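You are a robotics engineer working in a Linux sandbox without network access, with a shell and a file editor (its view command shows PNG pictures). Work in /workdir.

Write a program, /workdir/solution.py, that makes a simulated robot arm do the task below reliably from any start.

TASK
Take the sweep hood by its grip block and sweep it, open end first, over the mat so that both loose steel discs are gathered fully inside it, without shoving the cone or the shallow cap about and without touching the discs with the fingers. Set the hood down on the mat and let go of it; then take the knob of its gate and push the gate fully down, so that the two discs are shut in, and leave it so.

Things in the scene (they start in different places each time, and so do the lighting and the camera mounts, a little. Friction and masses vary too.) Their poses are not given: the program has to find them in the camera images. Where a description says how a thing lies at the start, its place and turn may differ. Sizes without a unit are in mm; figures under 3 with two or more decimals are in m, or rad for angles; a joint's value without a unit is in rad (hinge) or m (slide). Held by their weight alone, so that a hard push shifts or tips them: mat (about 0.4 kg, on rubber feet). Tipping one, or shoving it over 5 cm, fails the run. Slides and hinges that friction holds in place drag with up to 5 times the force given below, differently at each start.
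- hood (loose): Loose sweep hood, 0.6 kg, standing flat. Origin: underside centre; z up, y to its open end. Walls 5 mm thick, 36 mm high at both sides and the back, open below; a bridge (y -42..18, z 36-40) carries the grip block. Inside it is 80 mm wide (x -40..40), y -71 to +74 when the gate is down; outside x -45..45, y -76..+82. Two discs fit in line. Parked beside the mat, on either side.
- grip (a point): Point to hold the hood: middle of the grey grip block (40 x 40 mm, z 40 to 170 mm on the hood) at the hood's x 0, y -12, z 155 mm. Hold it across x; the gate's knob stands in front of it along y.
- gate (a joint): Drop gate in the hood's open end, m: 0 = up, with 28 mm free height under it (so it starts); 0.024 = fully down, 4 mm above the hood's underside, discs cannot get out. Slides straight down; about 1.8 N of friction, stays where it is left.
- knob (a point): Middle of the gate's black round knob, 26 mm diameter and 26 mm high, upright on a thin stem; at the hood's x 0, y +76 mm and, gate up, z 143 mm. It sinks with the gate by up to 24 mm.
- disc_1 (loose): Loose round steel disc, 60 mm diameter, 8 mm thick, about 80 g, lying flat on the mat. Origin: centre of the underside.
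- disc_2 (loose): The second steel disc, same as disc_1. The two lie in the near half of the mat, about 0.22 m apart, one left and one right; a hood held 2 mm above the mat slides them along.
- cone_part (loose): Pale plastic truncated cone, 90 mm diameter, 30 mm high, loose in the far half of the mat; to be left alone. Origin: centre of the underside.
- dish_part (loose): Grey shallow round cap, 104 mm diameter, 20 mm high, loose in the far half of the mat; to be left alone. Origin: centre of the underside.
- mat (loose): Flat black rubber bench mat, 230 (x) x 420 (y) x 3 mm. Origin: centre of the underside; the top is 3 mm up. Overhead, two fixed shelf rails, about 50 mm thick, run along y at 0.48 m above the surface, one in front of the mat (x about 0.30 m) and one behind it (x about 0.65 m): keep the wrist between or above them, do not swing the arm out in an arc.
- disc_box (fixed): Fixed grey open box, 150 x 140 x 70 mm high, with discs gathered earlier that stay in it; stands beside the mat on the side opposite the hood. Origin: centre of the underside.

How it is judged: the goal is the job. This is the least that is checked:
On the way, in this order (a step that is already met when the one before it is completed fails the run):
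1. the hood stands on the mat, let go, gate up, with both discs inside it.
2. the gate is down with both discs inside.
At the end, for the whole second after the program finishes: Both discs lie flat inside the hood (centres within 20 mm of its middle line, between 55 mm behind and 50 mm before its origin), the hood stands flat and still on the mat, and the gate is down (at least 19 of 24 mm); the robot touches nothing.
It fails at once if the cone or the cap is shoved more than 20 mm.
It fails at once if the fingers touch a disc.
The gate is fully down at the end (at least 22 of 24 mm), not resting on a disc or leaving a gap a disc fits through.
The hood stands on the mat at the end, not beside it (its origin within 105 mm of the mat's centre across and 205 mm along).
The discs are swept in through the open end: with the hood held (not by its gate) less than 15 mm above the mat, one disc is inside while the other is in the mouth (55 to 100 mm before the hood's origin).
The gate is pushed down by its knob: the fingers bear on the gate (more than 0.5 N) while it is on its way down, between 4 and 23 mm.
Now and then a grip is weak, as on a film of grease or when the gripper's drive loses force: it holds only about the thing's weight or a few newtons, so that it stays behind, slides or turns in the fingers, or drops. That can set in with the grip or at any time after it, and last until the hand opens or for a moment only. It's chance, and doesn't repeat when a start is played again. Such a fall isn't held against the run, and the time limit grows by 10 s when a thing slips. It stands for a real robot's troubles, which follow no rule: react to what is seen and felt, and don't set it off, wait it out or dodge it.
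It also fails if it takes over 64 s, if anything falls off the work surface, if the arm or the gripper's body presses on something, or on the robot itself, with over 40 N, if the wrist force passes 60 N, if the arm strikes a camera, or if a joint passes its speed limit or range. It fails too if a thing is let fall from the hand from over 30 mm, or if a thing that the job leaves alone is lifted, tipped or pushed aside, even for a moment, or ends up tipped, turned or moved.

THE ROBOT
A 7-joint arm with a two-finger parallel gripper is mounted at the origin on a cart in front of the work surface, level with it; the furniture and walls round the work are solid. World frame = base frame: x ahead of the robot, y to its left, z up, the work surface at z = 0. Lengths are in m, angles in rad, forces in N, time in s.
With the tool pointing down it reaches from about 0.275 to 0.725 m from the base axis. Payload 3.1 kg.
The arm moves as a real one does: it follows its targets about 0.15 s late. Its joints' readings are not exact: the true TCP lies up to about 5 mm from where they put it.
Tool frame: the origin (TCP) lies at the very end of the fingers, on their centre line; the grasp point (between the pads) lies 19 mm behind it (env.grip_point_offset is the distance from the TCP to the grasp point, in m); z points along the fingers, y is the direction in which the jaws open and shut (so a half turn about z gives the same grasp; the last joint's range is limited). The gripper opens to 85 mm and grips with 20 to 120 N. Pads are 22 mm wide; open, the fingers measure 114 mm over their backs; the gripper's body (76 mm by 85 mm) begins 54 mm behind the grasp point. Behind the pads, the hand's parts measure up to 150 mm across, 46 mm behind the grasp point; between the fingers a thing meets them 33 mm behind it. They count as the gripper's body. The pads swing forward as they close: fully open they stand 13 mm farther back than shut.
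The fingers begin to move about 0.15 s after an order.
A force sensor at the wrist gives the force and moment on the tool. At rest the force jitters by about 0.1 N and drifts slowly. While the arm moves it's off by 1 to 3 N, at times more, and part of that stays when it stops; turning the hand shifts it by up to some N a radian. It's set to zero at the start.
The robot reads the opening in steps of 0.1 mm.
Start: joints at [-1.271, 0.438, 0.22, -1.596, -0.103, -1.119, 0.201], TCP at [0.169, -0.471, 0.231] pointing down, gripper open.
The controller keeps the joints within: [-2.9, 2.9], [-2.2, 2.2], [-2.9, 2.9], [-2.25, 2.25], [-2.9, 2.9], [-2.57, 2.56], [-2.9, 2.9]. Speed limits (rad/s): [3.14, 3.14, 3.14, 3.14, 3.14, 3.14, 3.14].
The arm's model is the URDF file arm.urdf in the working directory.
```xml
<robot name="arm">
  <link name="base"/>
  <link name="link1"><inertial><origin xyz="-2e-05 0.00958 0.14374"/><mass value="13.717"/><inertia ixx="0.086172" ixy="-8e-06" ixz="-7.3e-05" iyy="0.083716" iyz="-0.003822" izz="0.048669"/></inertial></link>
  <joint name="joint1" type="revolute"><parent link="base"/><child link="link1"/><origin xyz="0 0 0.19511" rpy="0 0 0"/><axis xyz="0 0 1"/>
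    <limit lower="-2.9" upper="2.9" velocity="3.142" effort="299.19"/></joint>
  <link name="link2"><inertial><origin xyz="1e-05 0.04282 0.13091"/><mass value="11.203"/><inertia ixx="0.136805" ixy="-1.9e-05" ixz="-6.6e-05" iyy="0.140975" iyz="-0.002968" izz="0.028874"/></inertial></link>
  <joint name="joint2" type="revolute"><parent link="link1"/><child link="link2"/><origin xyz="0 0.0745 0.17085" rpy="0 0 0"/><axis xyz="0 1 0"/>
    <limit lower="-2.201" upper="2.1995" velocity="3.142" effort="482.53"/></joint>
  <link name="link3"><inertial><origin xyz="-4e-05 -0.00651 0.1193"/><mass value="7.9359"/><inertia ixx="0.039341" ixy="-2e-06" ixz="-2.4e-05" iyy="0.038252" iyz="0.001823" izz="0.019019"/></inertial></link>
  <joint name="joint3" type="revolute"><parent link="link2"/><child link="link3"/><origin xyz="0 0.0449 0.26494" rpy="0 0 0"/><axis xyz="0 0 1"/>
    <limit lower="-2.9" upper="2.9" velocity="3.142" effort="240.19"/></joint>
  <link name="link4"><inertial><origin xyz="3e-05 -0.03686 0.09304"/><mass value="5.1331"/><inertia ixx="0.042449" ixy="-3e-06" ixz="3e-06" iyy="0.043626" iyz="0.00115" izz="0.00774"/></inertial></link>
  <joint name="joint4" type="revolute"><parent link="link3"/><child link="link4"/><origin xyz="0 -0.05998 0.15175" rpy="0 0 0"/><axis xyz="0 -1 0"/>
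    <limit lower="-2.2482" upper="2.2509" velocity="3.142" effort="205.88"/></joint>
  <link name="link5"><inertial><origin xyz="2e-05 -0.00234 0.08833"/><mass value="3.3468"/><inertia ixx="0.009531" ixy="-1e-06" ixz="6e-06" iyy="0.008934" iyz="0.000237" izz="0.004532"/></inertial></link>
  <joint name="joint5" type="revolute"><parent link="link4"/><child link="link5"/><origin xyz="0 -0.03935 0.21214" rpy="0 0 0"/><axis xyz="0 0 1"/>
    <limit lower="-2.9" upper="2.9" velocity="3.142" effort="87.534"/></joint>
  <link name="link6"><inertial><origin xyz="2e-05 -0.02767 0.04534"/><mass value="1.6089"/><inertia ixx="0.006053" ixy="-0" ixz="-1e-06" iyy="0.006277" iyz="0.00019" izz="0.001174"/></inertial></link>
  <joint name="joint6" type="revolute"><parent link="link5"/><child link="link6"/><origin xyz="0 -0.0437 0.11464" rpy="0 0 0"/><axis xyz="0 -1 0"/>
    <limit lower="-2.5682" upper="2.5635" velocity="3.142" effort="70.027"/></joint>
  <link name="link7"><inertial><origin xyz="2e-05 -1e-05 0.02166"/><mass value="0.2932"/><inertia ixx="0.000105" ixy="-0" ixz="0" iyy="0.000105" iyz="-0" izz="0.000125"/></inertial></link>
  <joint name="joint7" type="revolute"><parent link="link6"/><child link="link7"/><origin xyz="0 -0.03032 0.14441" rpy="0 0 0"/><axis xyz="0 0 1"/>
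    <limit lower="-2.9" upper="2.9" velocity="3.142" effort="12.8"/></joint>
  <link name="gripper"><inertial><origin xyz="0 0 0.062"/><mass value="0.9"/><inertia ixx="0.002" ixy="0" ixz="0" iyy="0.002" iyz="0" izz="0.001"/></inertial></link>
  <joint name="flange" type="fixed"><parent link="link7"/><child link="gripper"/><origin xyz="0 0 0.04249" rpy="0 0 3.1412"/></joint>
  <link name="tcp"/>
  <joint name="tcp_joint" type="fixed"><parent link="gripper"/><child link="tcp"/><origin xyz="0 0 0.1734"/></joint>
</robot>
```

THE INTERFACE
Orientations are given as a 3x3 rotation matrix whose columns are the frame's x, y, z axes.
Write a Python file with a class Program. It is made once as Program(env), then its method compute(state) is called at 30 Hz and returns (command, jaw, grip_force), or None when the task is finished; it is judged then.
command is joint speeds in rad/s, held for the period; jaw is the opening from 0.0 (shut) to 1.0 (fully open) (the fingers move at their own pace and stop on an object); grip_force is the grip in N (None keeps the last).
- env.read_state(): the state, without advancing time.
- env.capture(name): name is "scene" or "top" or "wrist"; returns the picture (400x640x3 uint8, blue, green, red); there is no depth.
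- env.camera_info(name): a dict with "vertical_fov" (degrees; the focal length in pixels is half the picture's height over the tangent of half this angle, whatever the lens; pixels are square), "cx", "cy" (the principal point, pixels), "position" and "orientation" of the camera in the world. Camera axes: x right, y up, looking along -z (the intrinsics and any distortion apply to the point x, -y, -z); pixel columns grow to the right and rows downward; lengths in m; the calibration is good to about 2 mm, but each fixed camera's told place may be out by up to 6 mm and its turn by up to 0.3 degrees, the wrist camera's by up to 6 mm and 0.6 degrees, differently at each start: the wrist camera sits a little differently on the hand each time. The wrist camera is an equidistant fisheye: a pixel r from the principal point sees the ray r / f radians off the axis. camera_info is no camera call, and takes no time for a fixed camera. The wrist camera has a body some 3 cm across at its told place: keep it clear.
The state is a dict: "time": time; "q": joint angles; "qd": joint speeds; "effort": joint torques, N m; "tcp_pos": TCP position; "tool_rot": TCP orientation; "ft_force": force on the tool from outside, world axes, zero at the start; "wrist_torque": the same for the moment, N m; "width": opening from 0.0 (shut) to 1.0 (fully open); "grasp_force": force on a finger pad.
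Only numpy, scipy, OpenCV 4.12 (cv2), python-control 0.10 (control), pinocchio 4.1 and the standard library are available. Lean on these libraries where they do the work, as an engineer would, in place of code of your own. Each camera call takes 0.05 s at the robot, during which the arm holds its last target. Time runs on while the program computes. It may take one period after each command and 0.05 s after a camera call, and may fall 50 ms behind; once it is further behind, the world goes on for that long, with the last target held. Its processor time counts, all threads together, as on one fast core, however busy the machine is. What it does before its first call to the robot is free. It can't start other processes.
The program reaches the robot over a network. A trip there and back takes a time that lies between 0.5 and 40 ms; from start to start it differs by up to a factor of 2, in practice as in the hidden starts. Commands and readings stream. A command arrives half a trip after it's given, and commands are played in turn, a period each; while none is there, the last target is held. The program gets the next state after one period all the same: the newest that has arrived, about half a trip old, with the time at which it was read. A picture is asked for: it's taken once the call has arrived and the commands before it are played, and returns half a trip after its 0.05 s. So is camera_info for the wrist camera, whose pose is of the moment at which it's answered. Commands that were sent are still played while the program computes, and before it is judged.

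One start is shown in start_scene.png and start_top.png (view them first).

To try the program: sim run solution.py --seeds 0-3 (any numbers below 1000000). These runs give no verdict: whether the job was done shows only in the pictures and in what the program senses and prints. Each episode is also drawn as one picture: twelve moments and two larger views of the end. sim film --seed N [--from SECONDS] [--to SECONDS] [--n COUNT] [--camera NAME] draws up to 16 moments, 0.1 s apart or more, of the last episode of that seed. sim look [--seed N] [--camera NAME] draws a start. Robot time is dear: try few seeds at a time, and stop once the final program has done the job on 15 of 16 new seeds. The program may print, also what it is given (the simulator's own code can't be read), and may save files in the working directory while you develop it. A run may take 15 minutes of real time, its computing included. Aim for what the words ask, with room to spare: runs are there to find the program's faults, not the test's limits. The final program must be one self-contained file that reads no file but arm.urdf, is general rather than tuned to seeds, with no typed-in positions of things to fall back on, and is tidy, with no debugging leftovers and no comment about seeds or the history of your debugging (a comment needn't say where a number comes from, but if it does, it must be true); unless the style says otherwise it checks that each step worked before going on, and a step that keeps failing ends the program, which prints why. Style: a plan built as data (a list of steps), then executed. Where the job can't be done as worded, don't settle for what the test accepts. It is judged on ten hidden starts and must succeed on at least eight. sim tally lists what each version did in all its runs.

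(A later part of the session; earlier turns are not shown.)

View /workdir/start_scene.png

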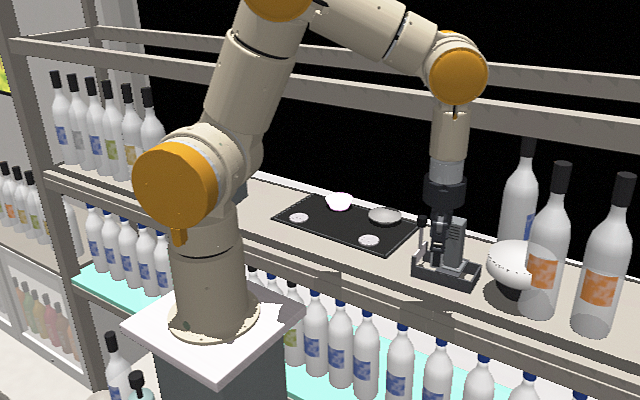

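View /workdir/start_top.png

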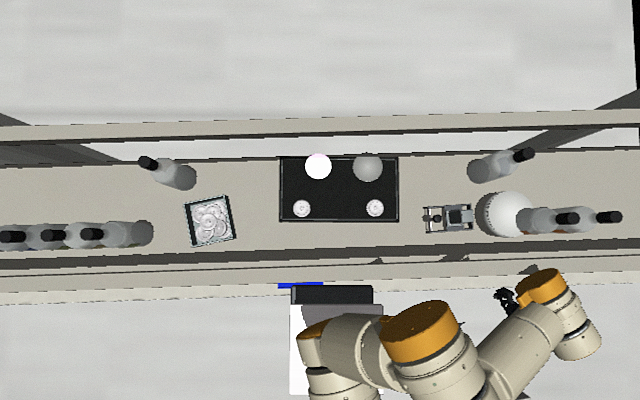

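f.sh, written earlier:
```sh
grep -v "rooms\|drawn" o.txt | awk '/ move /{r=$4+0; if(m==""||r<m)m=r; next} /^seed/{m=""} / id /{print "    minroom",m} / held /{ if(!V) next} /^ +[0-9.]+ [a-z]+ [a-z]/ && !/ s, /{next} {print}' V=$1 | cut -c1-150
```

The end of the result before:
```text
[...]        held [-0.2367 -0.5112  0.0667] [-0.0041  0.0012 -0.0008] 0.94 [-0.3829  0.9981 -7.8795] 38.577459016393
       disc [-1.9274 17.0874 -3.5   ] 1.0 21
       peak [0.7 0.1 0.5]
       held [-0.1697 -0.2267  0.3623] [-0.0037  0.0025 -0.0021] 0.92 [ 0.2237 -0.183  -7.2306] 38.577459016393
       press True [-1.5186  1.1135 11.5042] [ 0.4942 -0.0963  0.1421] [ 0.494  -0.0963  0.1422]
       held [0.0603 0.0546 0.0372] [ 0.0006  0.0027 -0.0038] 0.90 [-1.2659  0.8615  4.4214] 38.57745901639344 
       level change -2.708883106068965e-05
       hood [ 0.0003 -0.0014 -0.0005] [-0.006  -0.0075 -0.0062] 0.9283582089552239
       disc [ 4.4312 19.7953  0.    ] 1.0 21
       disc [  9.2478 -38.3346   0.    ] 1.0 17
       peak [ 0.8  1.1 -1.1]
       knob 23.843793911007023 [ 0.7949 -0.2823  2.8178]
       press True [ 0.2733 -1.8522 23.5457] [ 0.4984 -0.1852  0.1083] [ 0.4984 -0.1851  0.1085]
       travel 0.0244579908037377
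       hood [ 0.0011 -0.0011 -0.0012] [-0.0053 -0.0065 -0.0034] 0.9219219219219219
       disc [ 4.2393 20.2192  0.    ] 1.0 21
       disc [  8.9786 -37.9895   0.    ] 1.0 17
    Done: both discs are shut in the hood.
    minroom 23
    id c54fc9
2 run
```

```bash
cd /workdir && cp dev.py emu.py; cat >> emu.py <<'E'
_c=Program.compute
def compute(self,state):
    r=_c(self,state)
    e=self.__dict__.setdefault('emu',[])
    if r is not None and 'second' in self.route and self.in_hand is not None:
        H=self.tool()*self.in_hand;z=H.translation[2]-self.mat_level
        if not e and z>.0025 and self.jaw==0: e.append(0); self.mat_level+=.0038 if self.flipped else .007; print('EMU high',state['time'])
        if not self.flipped:
            if len(e)==1 and H.actInv(self.discs[0].translation)[1]<-.04: e.append(state['time']); print('EMU',state['time']); self.mat_level-=.007
            if len(e)==2 and state['time']<e[-1]+1.2: return r[0],0.52,r[2]
    return r
Program.compute=compute
E
sim run emu.py --seeds 503,505 > o.txt; sh f.sh 1 | cut -c1-110 | awk '/^seed|peaks/{p=0;print} /EMU/{p=1} p'
```

```text
seed 503: ran (59.29 s, 2.77 s of it while the program computed)
  peaks (forces smoothed over 0.04 s; joint_speed as a share of its limit): {'wrist_N': 25.26, 'joint_speed': 
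    EMU high 20.825
       held [ 0.191  -0.0149 -0.2702] [ 0.0016 -0.0023  0.002 ] 0.94 [ 1.2618 -1.8033 -6.3528] 38.577459016393
       held [ 0.1789 -0.0981 -0.0156] [-0.0011 -0.0013 -0.0013] 0.93 [ 0.9759 -1.7828 -6.5718] 38.577459016393
    EMU 24.3167
    25.0 s, sweep in the second disc: the grip has given way
       peak [ 0.7 -1.   0.8]
       held [-0.1097 -9.3859 -6.6548] [-0.0542 -0.0007 -0.0066] 0.96 [ 0.7863 -1.918  -0.0032] 44.200995316159
       hood [-0.0009 -0.0094  0.0046] [-0.0517  0.0089 -0.0105] 0.9635258358662614
       peak [-0.7 -1.  -1.3]
       held [-0.6023 -6.9165  3.5203] [-0.0511  0.0128  0.0017] 0.94 [-1.7636 -1.2936  8.0705] 38.689929742388
       held [ 0.0999 -0.0688 -0.0426] [-0.0009 -0.0013 -0.0015] 0.94 [ 0.9304 -1.445  -6.4532] 38.689929742388
       peak [-0.7  1.6 -0.9]
       held [ 0.0535 -0.0059 -0.2191] [ 0.0003 -0.0002 -0.0014] 0.94 [ 1.5238 -1.4706 -6.6471] 38.689929742388
       disc [  1.2994  20.8146 -13.    ] 1.0 21
       press True [-1.0732 -0.7222  9.4218] [ 0.4951 -0.1516  0.1386] [ 0.495  -0.1513  0.1388]
       held [-0.1693  0.4031  0.2454] [ 0.001   0.0004 -0.0007] 0.95 [ 0.4691 -2.2335  2.8063] 38.689929742388
       level change -1.9197418374529776e-06
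       held [-0.9798  0.5235 -0.4877] [ 0.0014  0.0106 -0.0036] 0.93 [ 1.8928 -2.0773  2.8173] 38.689929742388
       bias [ 0.1842 -0.0172 -0.0071] [-0.0001 -0.0097  0.0041] level 0.004722398890756069 0.00479226130037416
       held [ 0.1074 -0.1063 -0.0827] [-0.0001 -0.0005 -0.0011] 0.93 [ 1.24   -1.7574 -6.4671] 38.689929742388
       peak [-0.6 -1.9  1.2]
       held [ 0.0446 -0.5672 -0.2361] [-0.0016  0.0007 -0.0021] 0.93 [ 1.5368 -3.465  -5.7707] 38.689929742388
       disc [ 0.4727 17.6148 -3.5   ] 0.9523809523809523 21
       peak [-1.4  1.5 -0.9]
       held [ 0.0125 -0.0706 -0.0491] [ 0.0001  0.0003 -0.0014] 0.93 [-0.4338 -1.5996 -6.5405] 38.689929742388
       press True [-0.1151  1.9074 15.3055] [0.4899 0.0707 0.1388] [0.4899 0.0707 0.139 ]
       held [-0.2859 -0.2867  0.1693] [-0.0014  0.0013  0.0002] 0.92 [-0.6285  0.3937  8.8341] 38.689929742388
       level change 0.00030719784461652813
       hood [-0.0006 -0.0001 -0.0006] [ 0.      0.0084 -0.0038] 0.9214501510574018
       disc [-10.9219  21.1704   0.    ] 1.0 18
       disc [-10.8161 -37.8069   0.    ] 1.0 16
       peak [ 1.2 -1.  -1.4]
       knob 23.843793911007023 [-4.1599  0.4761  7.0205]
       press True [-6.8776 -0.0082 22.5708] [0.4913 0.1605 0.1086] [0.4912 0.1602 0.1088]
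       travel 0.023837989164984058
       hood [-0.0012 -0.0002 -0.0006] [ 0.0001  0.0103 -0.0028] 0.8693009118541033
       disc [-11.2273  21.0713   0.    ] 1.0 18
       disc [-11.02  -37.543   0.   ] 1.0 16
    Done: both discs are shut in the hood.
    minroom 13
    id 728254
seed 505: ran (39.78 s, 1.65 s of it while the program computed)
  peaks (forces smoothed over 0.04 s; joint_speed as a share of its limit): {'wrist_N': 7.91, 'joint_speed': 0
    EMU high 24.0917
       held [-0.3158 -0.0738 -0.5057] [ 0.0023  0.0023 -0.0045] 0.91 [ 0.0645 -0.1442 -7.4072] 38.577459016393
       held [-0.5142  0.0303 -0.8111] [ 0.005   0.0059 -0.006 ] 0.90 [-0.0296 -0.1022 -7.2827] 38.577459016393
       peak [-0.8  1.5  3.3]
       held [-0.4014 -0.0874 -0.6361] [ 0.003   0.0023 -0.0053] 0.93 [ 0.1501 -0.1505 -7.2689] 38.577459016393
       disc [-1.4101 13.1496 -3.5   ] 1.0 19
       peak [-0.2  0.4  0.4]
       held [-0.1839 -0.2589  0.1039] [-0.0021  0.0013 -0.0049] 0.92 [-0.0158 -0.1054 -7.2659] 38.577459016393
       press True [-0.4063  1.3328 11.7964] [ 0.4936 -0.0948  0.1421] [ 0.4934 -0.0949  0.1422]
       held [ 0.038   0.285  -0.3743] [ 0.0047 -0.0011 -0.0007] 0.92 [-0.3206  1.0147  4.4971] 38.577459016393
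       level change -0.0038104850248671905
       hood [ 0.0005 -0.0019 -0.0008] [-0.0065 -0.008  -0.0056] 0.9164179104477612
       disc [ 4.2211 13.3444  0.    ] 1.0 19
       disc [ -1.5698 -48.745    0.    ] 0.38461538461538464 13
    36.3 s, check that both discs are inside: a disc does not show inside the hood
       hood [ 0.0011 -0.0004 -0.0008] [-0.0066 -0.0072 -0.0058] 0.9219219219219219
       disc [ 4.065 13.462  0.   ] 1.0 17
       disc [ -1.6476 -49.206    0.    ] 0.4666666666666667 15
    38.5 s, check that both discs are inside: a disc does not show inside the hood
    Giving up: could not check that both discs are inside.
    minroom 31
    id c54fc9
2 run
```

```bash
cd /workdir && md5sum solution.py; sim run solution.py --seeds 600-603 | grep -v printed
```

```text
ffc79b75f9613d1fc901da01f76bd80f  solution.py
seed 600: ran (55.02 s, 2.72 s of it while the program computed)
  peaks (forces smoothed over 0.04 s; joint_speed as a share of its limit): {'wrist_N': 23.9, 'joint_speed': 0.7}
    28.7 s, bring the hood wholly over the mat: the hood has slipped
    32.5 s, bring the hood wholly over the mat: the hood has slipped
    Done: both discs are shut in the hood.
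seed 601: ran (41.51 s, 1.66 s of it while the program computed)
  peaks (forces smoothed over 0.04 s; joint_speed as a share of its limit): {'wrist_N': 25.2, 'joint_speed': 0.68}
    Done: both discs are shut in the hood.
seed 602: ran (41.65 s, 1.68 s of it while the program computed)
  peaks (forces smoothed over 0.04 s; joint_speed as a share of its limit): {'wrist_N': 26.07, 'joint_speed': 0.68}
    Done: both discs are shut in the hood.
seed 603: ran (45.33 s, 1.72 s of it while the program computed)
  peaks (forces smoothed over 0.04 s; joint_speed as a share of its limit): {'wrist_N': 23.76, 'joint_speed': 0.7}
    Done: both discs are shut in the hood.
seed 600 drawn, picture: /workdir/pics/film_88_600.png
seed 601 drawn, picture: /workdir/pics/film_88_601.png
seed 602 drawn, picture: /workdir/pics/film_88_602.png
seed 603 drawn, picture: /workdir/pics/film_88_603.png
4 run
```

```bash
cd /workdir && sim run solution.py --seeds 604-607 | grep -v printed
```

View /workdir/pics/film_88_600.png

```text
seed 604: ran (44.88 s, 1.75 s of it while the program computed)
  peaks (forces smoothed over 0.04 s; joint_speed as a share of its limit): {'wrist_N': 23.49, 'joint_speed': 0.7}
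    Done: both discs are shut in the hood.
seed 605: ran (42.28 s, 1.75 s of it while the program computed)
  peaks (forces smoothed over 0.04 s; joint_speed as a share of its limit): {'wrist_N': 23.97, 'joint_speed': 0.68}
    Done: both discs are shut in the hood.
seed 606: ran (42.31 s, 1.77 s of it while the program computed)
  peaks (forces smoothed over 0.04 s; joint_speed as a share of its limit): {'wrist_N': 24.0, 'joint_speed': 0.68}
    Done: both discs are shut in the hood.
seed 607: ran (42.64 s, 1.57 s of it while the program computed)
  peaks (forces smoothed over 0.04 s; joint_speed as a share of its limit): {'wrist_N': 22.9, 'joint_speed': 0.68}
    Done: both discs are shut in the hood.
seed 604 drawn, picture: /workdir/pics/film_92_604.png
seed 605 drawn, picture: /workdir/pics/film_92_605.png
seed 606 drawn, picture: /workdir/pics/film_92_606.png
seed 607 drawn, picture: /workdir/pics/film_92_607.png
4 run
```

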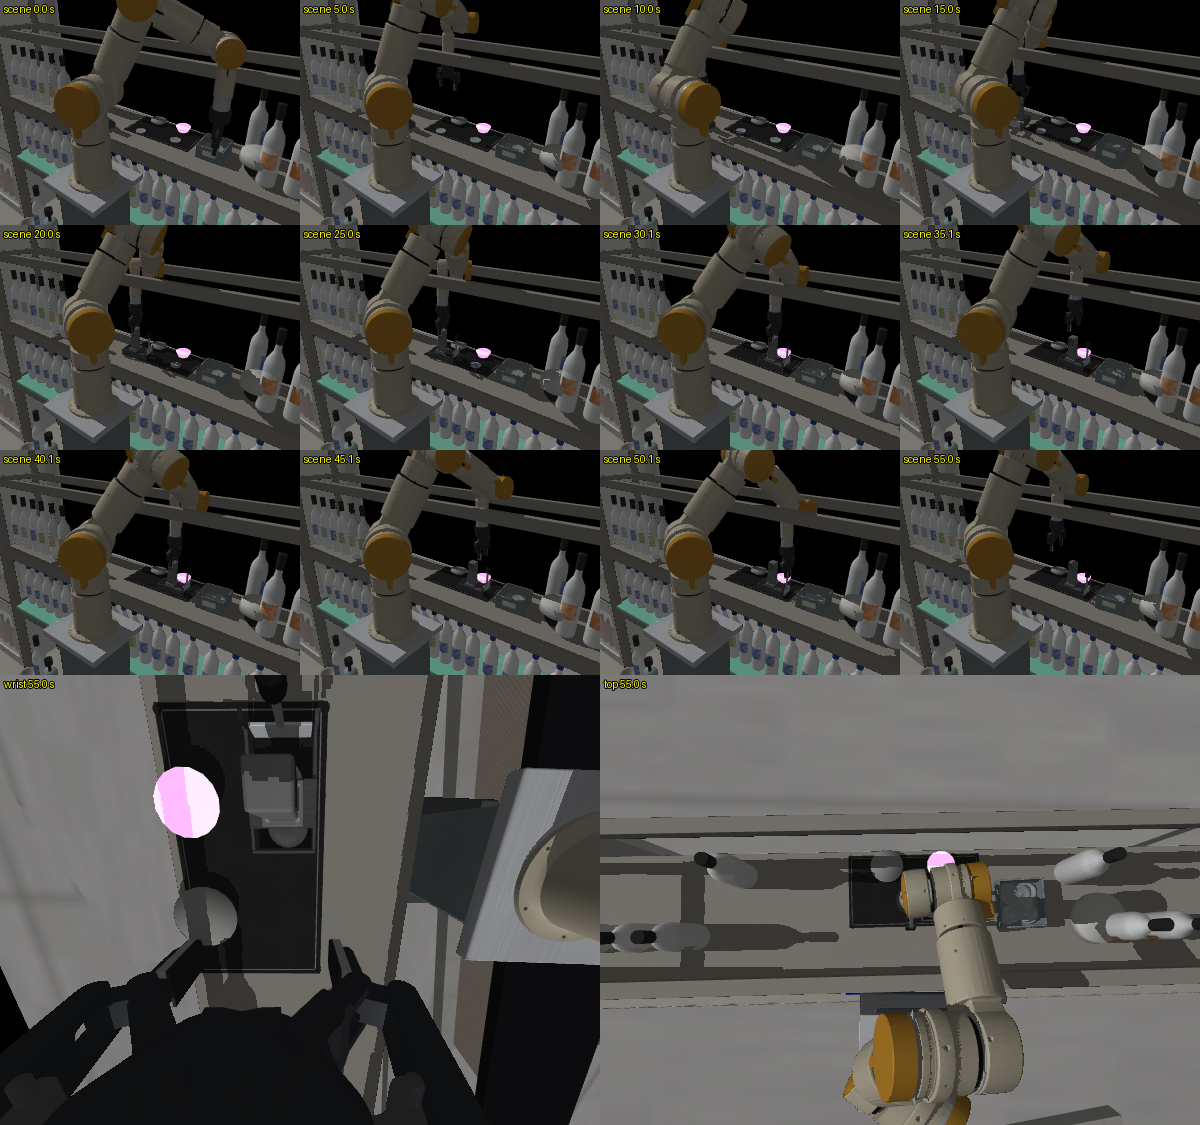

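```bash
cd /workdir && sim run solution.py --seeds 608-611 | grep -v printed
```

```text
seed 608: ran (41.63 s, 1.74 s of it while the program computed)
  peaks (forces smoothed over 0.04 s; joint_speed as a share of its limit): {'wrist_N': 27.29, 'joint_speed': 0.68}
    Done: both discs are shut in the hood.
seed 609: ran (44.23 s, 1.7 s of it while the program computed)
  peaks (forces smoothed over 0.04 s; joint_speed as a share of its limit): {'wrist_N': 24.08, 'joint_speed': 0.71}
    Done: both discs are shut in the hood.
seed 610: ran (40.67 s, 1.57 s of it while the program computed)
  peaks (forces smoothed over 0.04 s; joint_speed as a share of its limit): {'wrist_N': 23.17, 'joint_speed': 0.68}
    Done: both discs are shut in the hood.
seed 611: ran (42.14 s, 1.7 s of it while the program computed)
  peaks (forces smoothed over 0.04 s; joint_speed as a share of its limit): {'wrist_N': 22.63, 'joint_speed': 0.68}
    Done: both discs are shut in the hood.
seed 608 drawn, picture: /workdir/pics/film_96_608.png
seed 609 drawn, picture: /workdir/pics/film_96_609.png
seed 610 drawn, picture: /workdir/pics/film_96_610.png
seed 611 drawn, picture: /workdir/pics/film_96_611.png
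4 run
```

```bash
cd /workdir && sim run solution.py --seeds 612-615 | grep -v printed; sim tally | tail -12; python3 - <<'E'
import cv2,glob,numpy as np,os
o=[]
for s in range(600,616):
    f=max(glob.glob(f'pics/film_*_{s}.png'),key=os.path.getmtime);im=cv2.imread(f)[675:990,130:450]
    im=(255*(im/200).clip(0,1)**.6).astype(np.uint8);im=cv2.resize(im,None,fx=1.4,fy=1.4);cv2.putText(im,str(s),(5,430),0,.8,(0,0,255),2);o.append(im)
cv2.imwrite('m.png',np.vstack([np.hstack(o[i:i+4]) for i in range(0,16,4)]))
E
```

View /workdir/m.png

```text
seed 612: ran (45.98 s, 1.62 s of it while the program computed)
  peaks (forces smoothed over 0.04 s; joint_speed as a share of its limit): {'wrist_N': 23.77, 'joint_speed': 0.7}
    Done: both discs are shut in the hood.
seed 613: ran (44.61 s, 1.46 s of it while the program computed)
  peaks (forces smoothed over 0.04 s; joint_speed as a share of its limit): {'wrist_N': 23.45, 'joint_speed': 0.7}
    Done: both discs are shut in the hood.
seed 614: ran (51.09 s, 1.96 s of it while the program computed)
  peaks (forces smoothed over 0.04 s; joint_speed as a share of its limit): {'wrist_N': 22.59, 'joint_speed': 0.7}
    11.9 s, lift the hood: the hood has slipped
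    Done: both discs are shut in the hood.
seed 615: ran (41.6 s, 1.48 s of it while the program computed)
  peaks (forces smoothed over 0.04 s; joint_speed as a share of its limit): {'wrist_N': 26.28, 'joint_speed': 0.68}
    Done: both discs are shut in the hood.
seed 612 drawn, picture: /workdir/pics/film_100_612.png
seed 613 drawn, picture: /workdir/pics/film_100_613.png
seed 614 drawn, picture: /workdir/pics/film_100_614.png
seed 615 drawn, picture: /workdir/pics/film_100_615.png
4 run
version 14, dev.py: 1 runs, on seeds 200; peak wrist force 32 N, highest fall 0 mm, largest shift of a thing to be left alone 15 mm
version 15, dev.py: 2 runs, on seeds 200,207; peak wrist force 26 N, highest fall 0 mm, largest shift of a thing to be left alone 0 mm
version 16, dev.py: 3 runs, on seeds 207,323,339; peak wrist force 25 N, highest fall 0 mm, largest shift of a thing to be left alone 0 mm
version 17, solution.py: 4 runs, on seeds 400-403; peak wrist force 25 N, highest fall 0 mm, largest shift of a thing to be left alone 0 mm
version 18, dev.py: 1 runs, on seeds 401; peak wrist force 21 N, highest fall 0 mm, largest shift of a thing to be left alone 0 mm
version 19, emu.py: 2 runs, on seeds 402-403; peak wrist force 40 N, highest fall 1 mm, largest shift of a thing to be left alone 0 mm
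version 20, emu.py: 1 runs, on seeds 403; peak wrist force 28 N, highest fall 1 mm, largest shift of a thing to be left alone 0 mm
version 21, solution.py: 8 runs, on seeds 316,331,500-505; peak wrist force 36 N, highest fall 0 mm, largest shift of a thing to be left alone 0 mm
version 22, dev.py: 1 runs, on seeds 503; peak wrist force 25 N, highest fall 0 mm, largest shift of a thing to be left alone 0 mm
version 23, emu.py: 2 runs, on seeds 503,505; peak wrist force 25 N, highest fall 0 mm, largest shift of a thing to be left alone 0 mm
version 24, emu.py: 2 runs, on seeds 503,505; peak wrist force 25 N, highest fall 1 mm, largest shift of a thing to be left alone 0 mm
version 25, solution.py as it stands: 16 runs, on seeds 600-615; peak wrist force 27 N, highest fall 0 mm, largest shift of a thing to be left alone 0 mm
```

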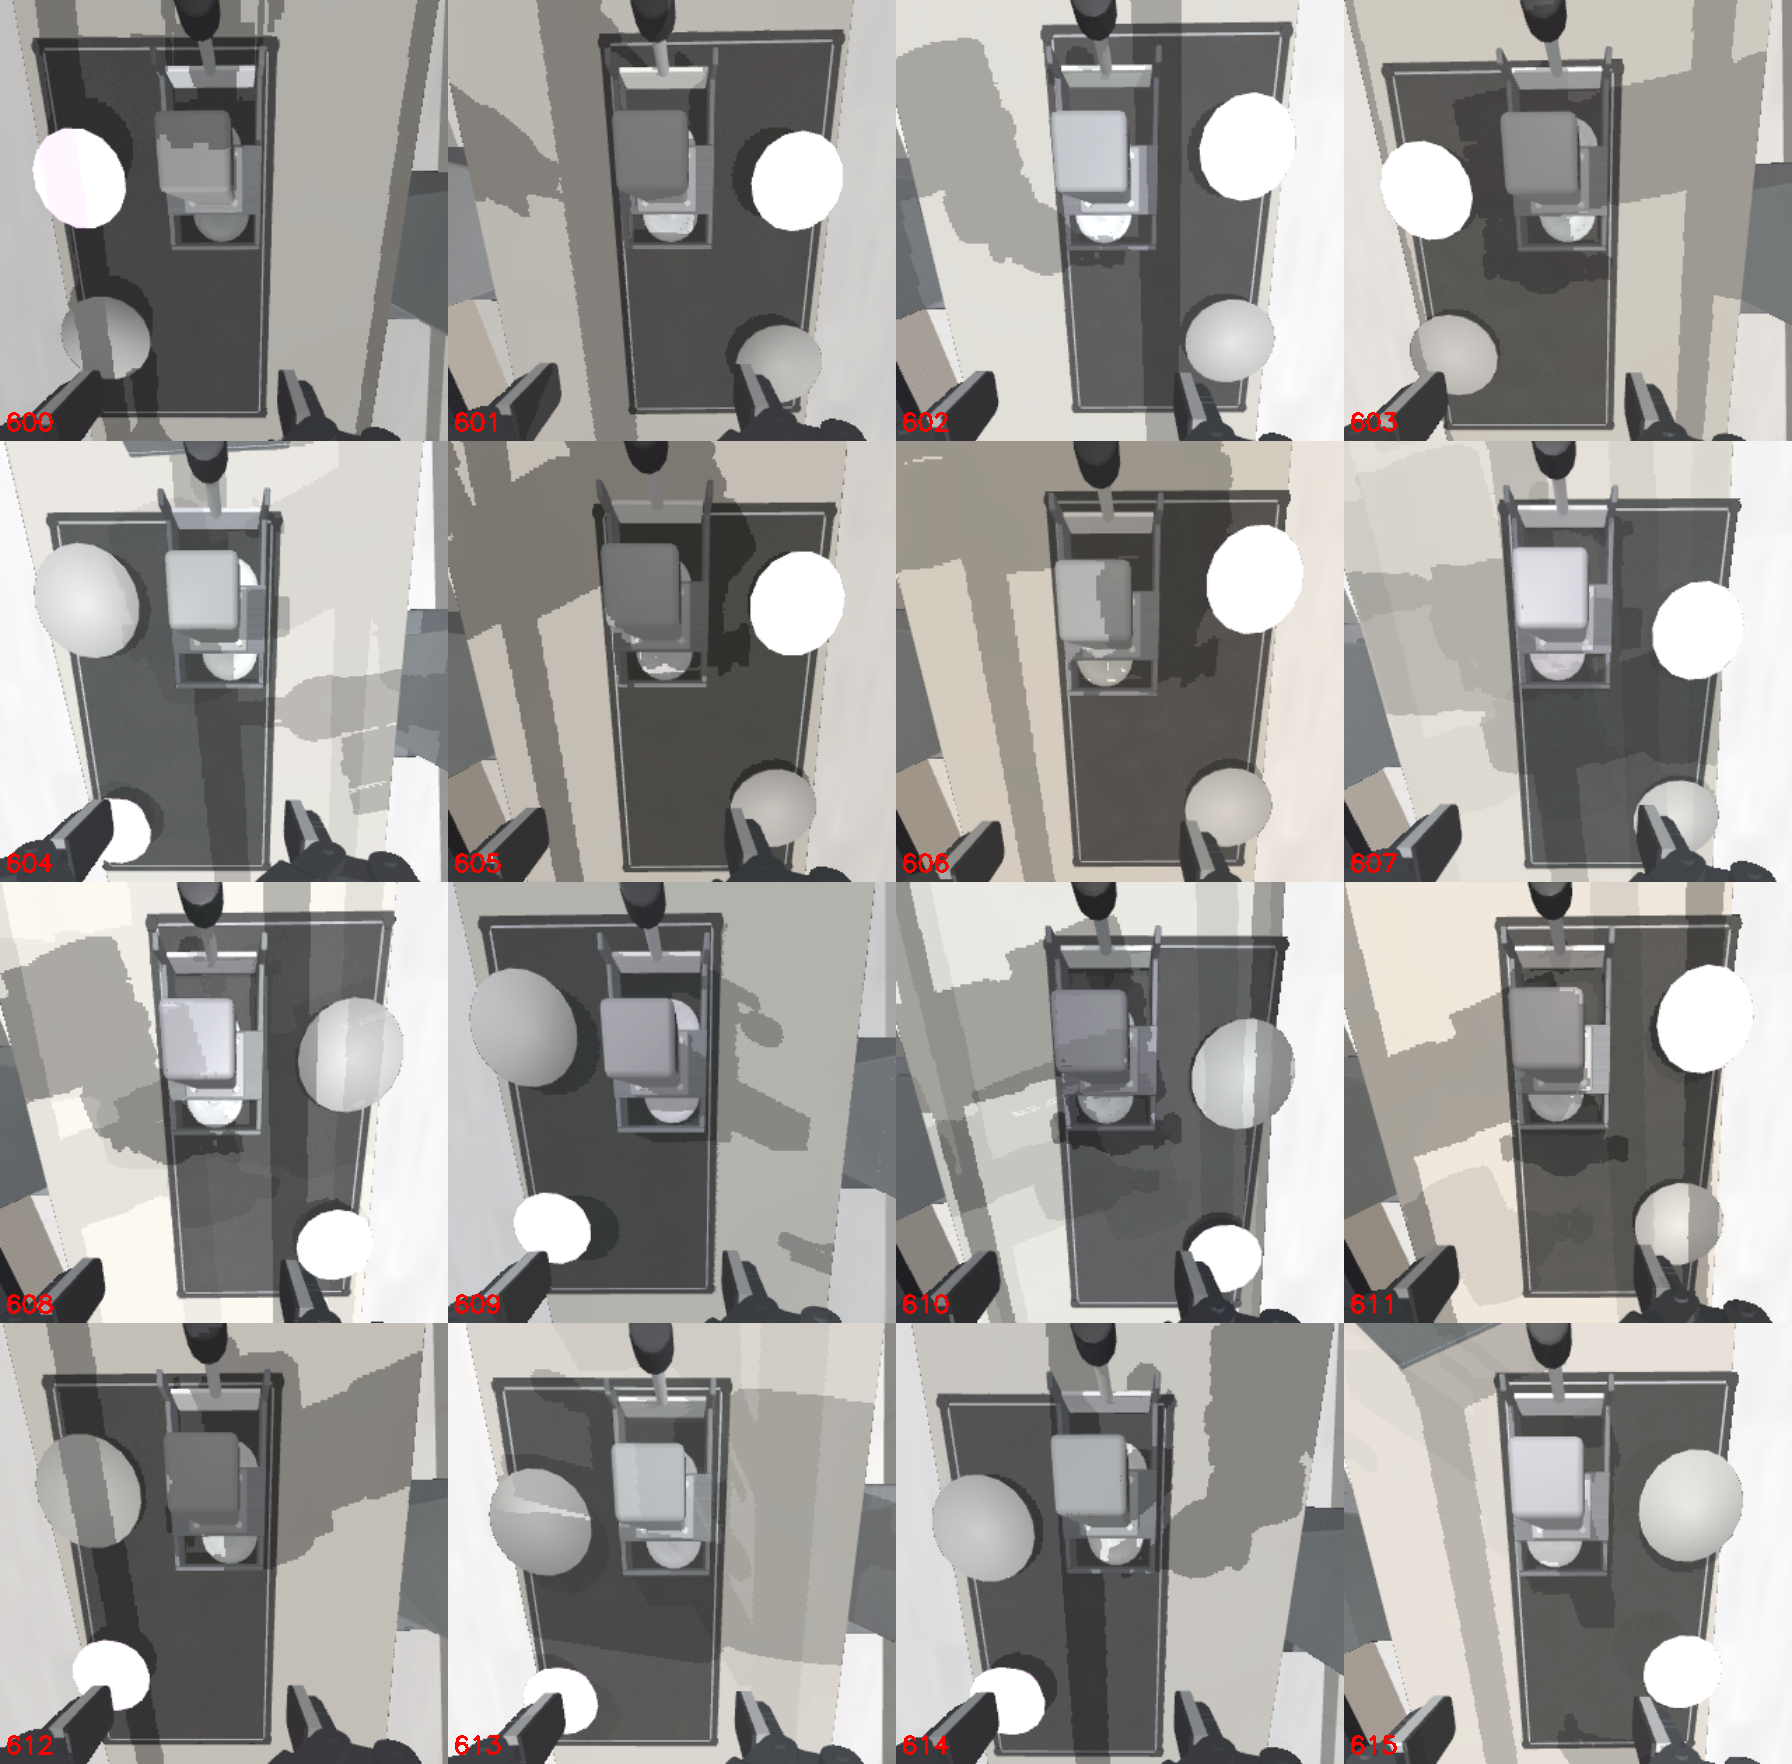

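```bash
cd /workdir && md5sum solution.py; wc -l solution.py; grep -nE "DBG|TICK|PEAK|SHOT|DRAW|pickle|open\(|[Ss]eeds? [0-9]" solution.py; grep -n "print(" solution.py; head -5 solution.py
```

```text
ffc79b75f9613d1fc901da01f76bd80f  solution.py
1051 solution.py
589:                    print(f"{self.state['time']:.1f} s, {step.name}: {fault}")
591:                print(f"Giving up: could not {step.name}.")
593:        print("Done: both discs are shut in the hood.")
"""Sweep two discs into the hood, set it down on the mat and shut its gate.

The overhead camera finds things roughly and the wrist camera precisely, both by fitting outlines to edges.
The job is the list PLAN. A step that fails its check is tried again, after its recovery action if it has one.
"""
```

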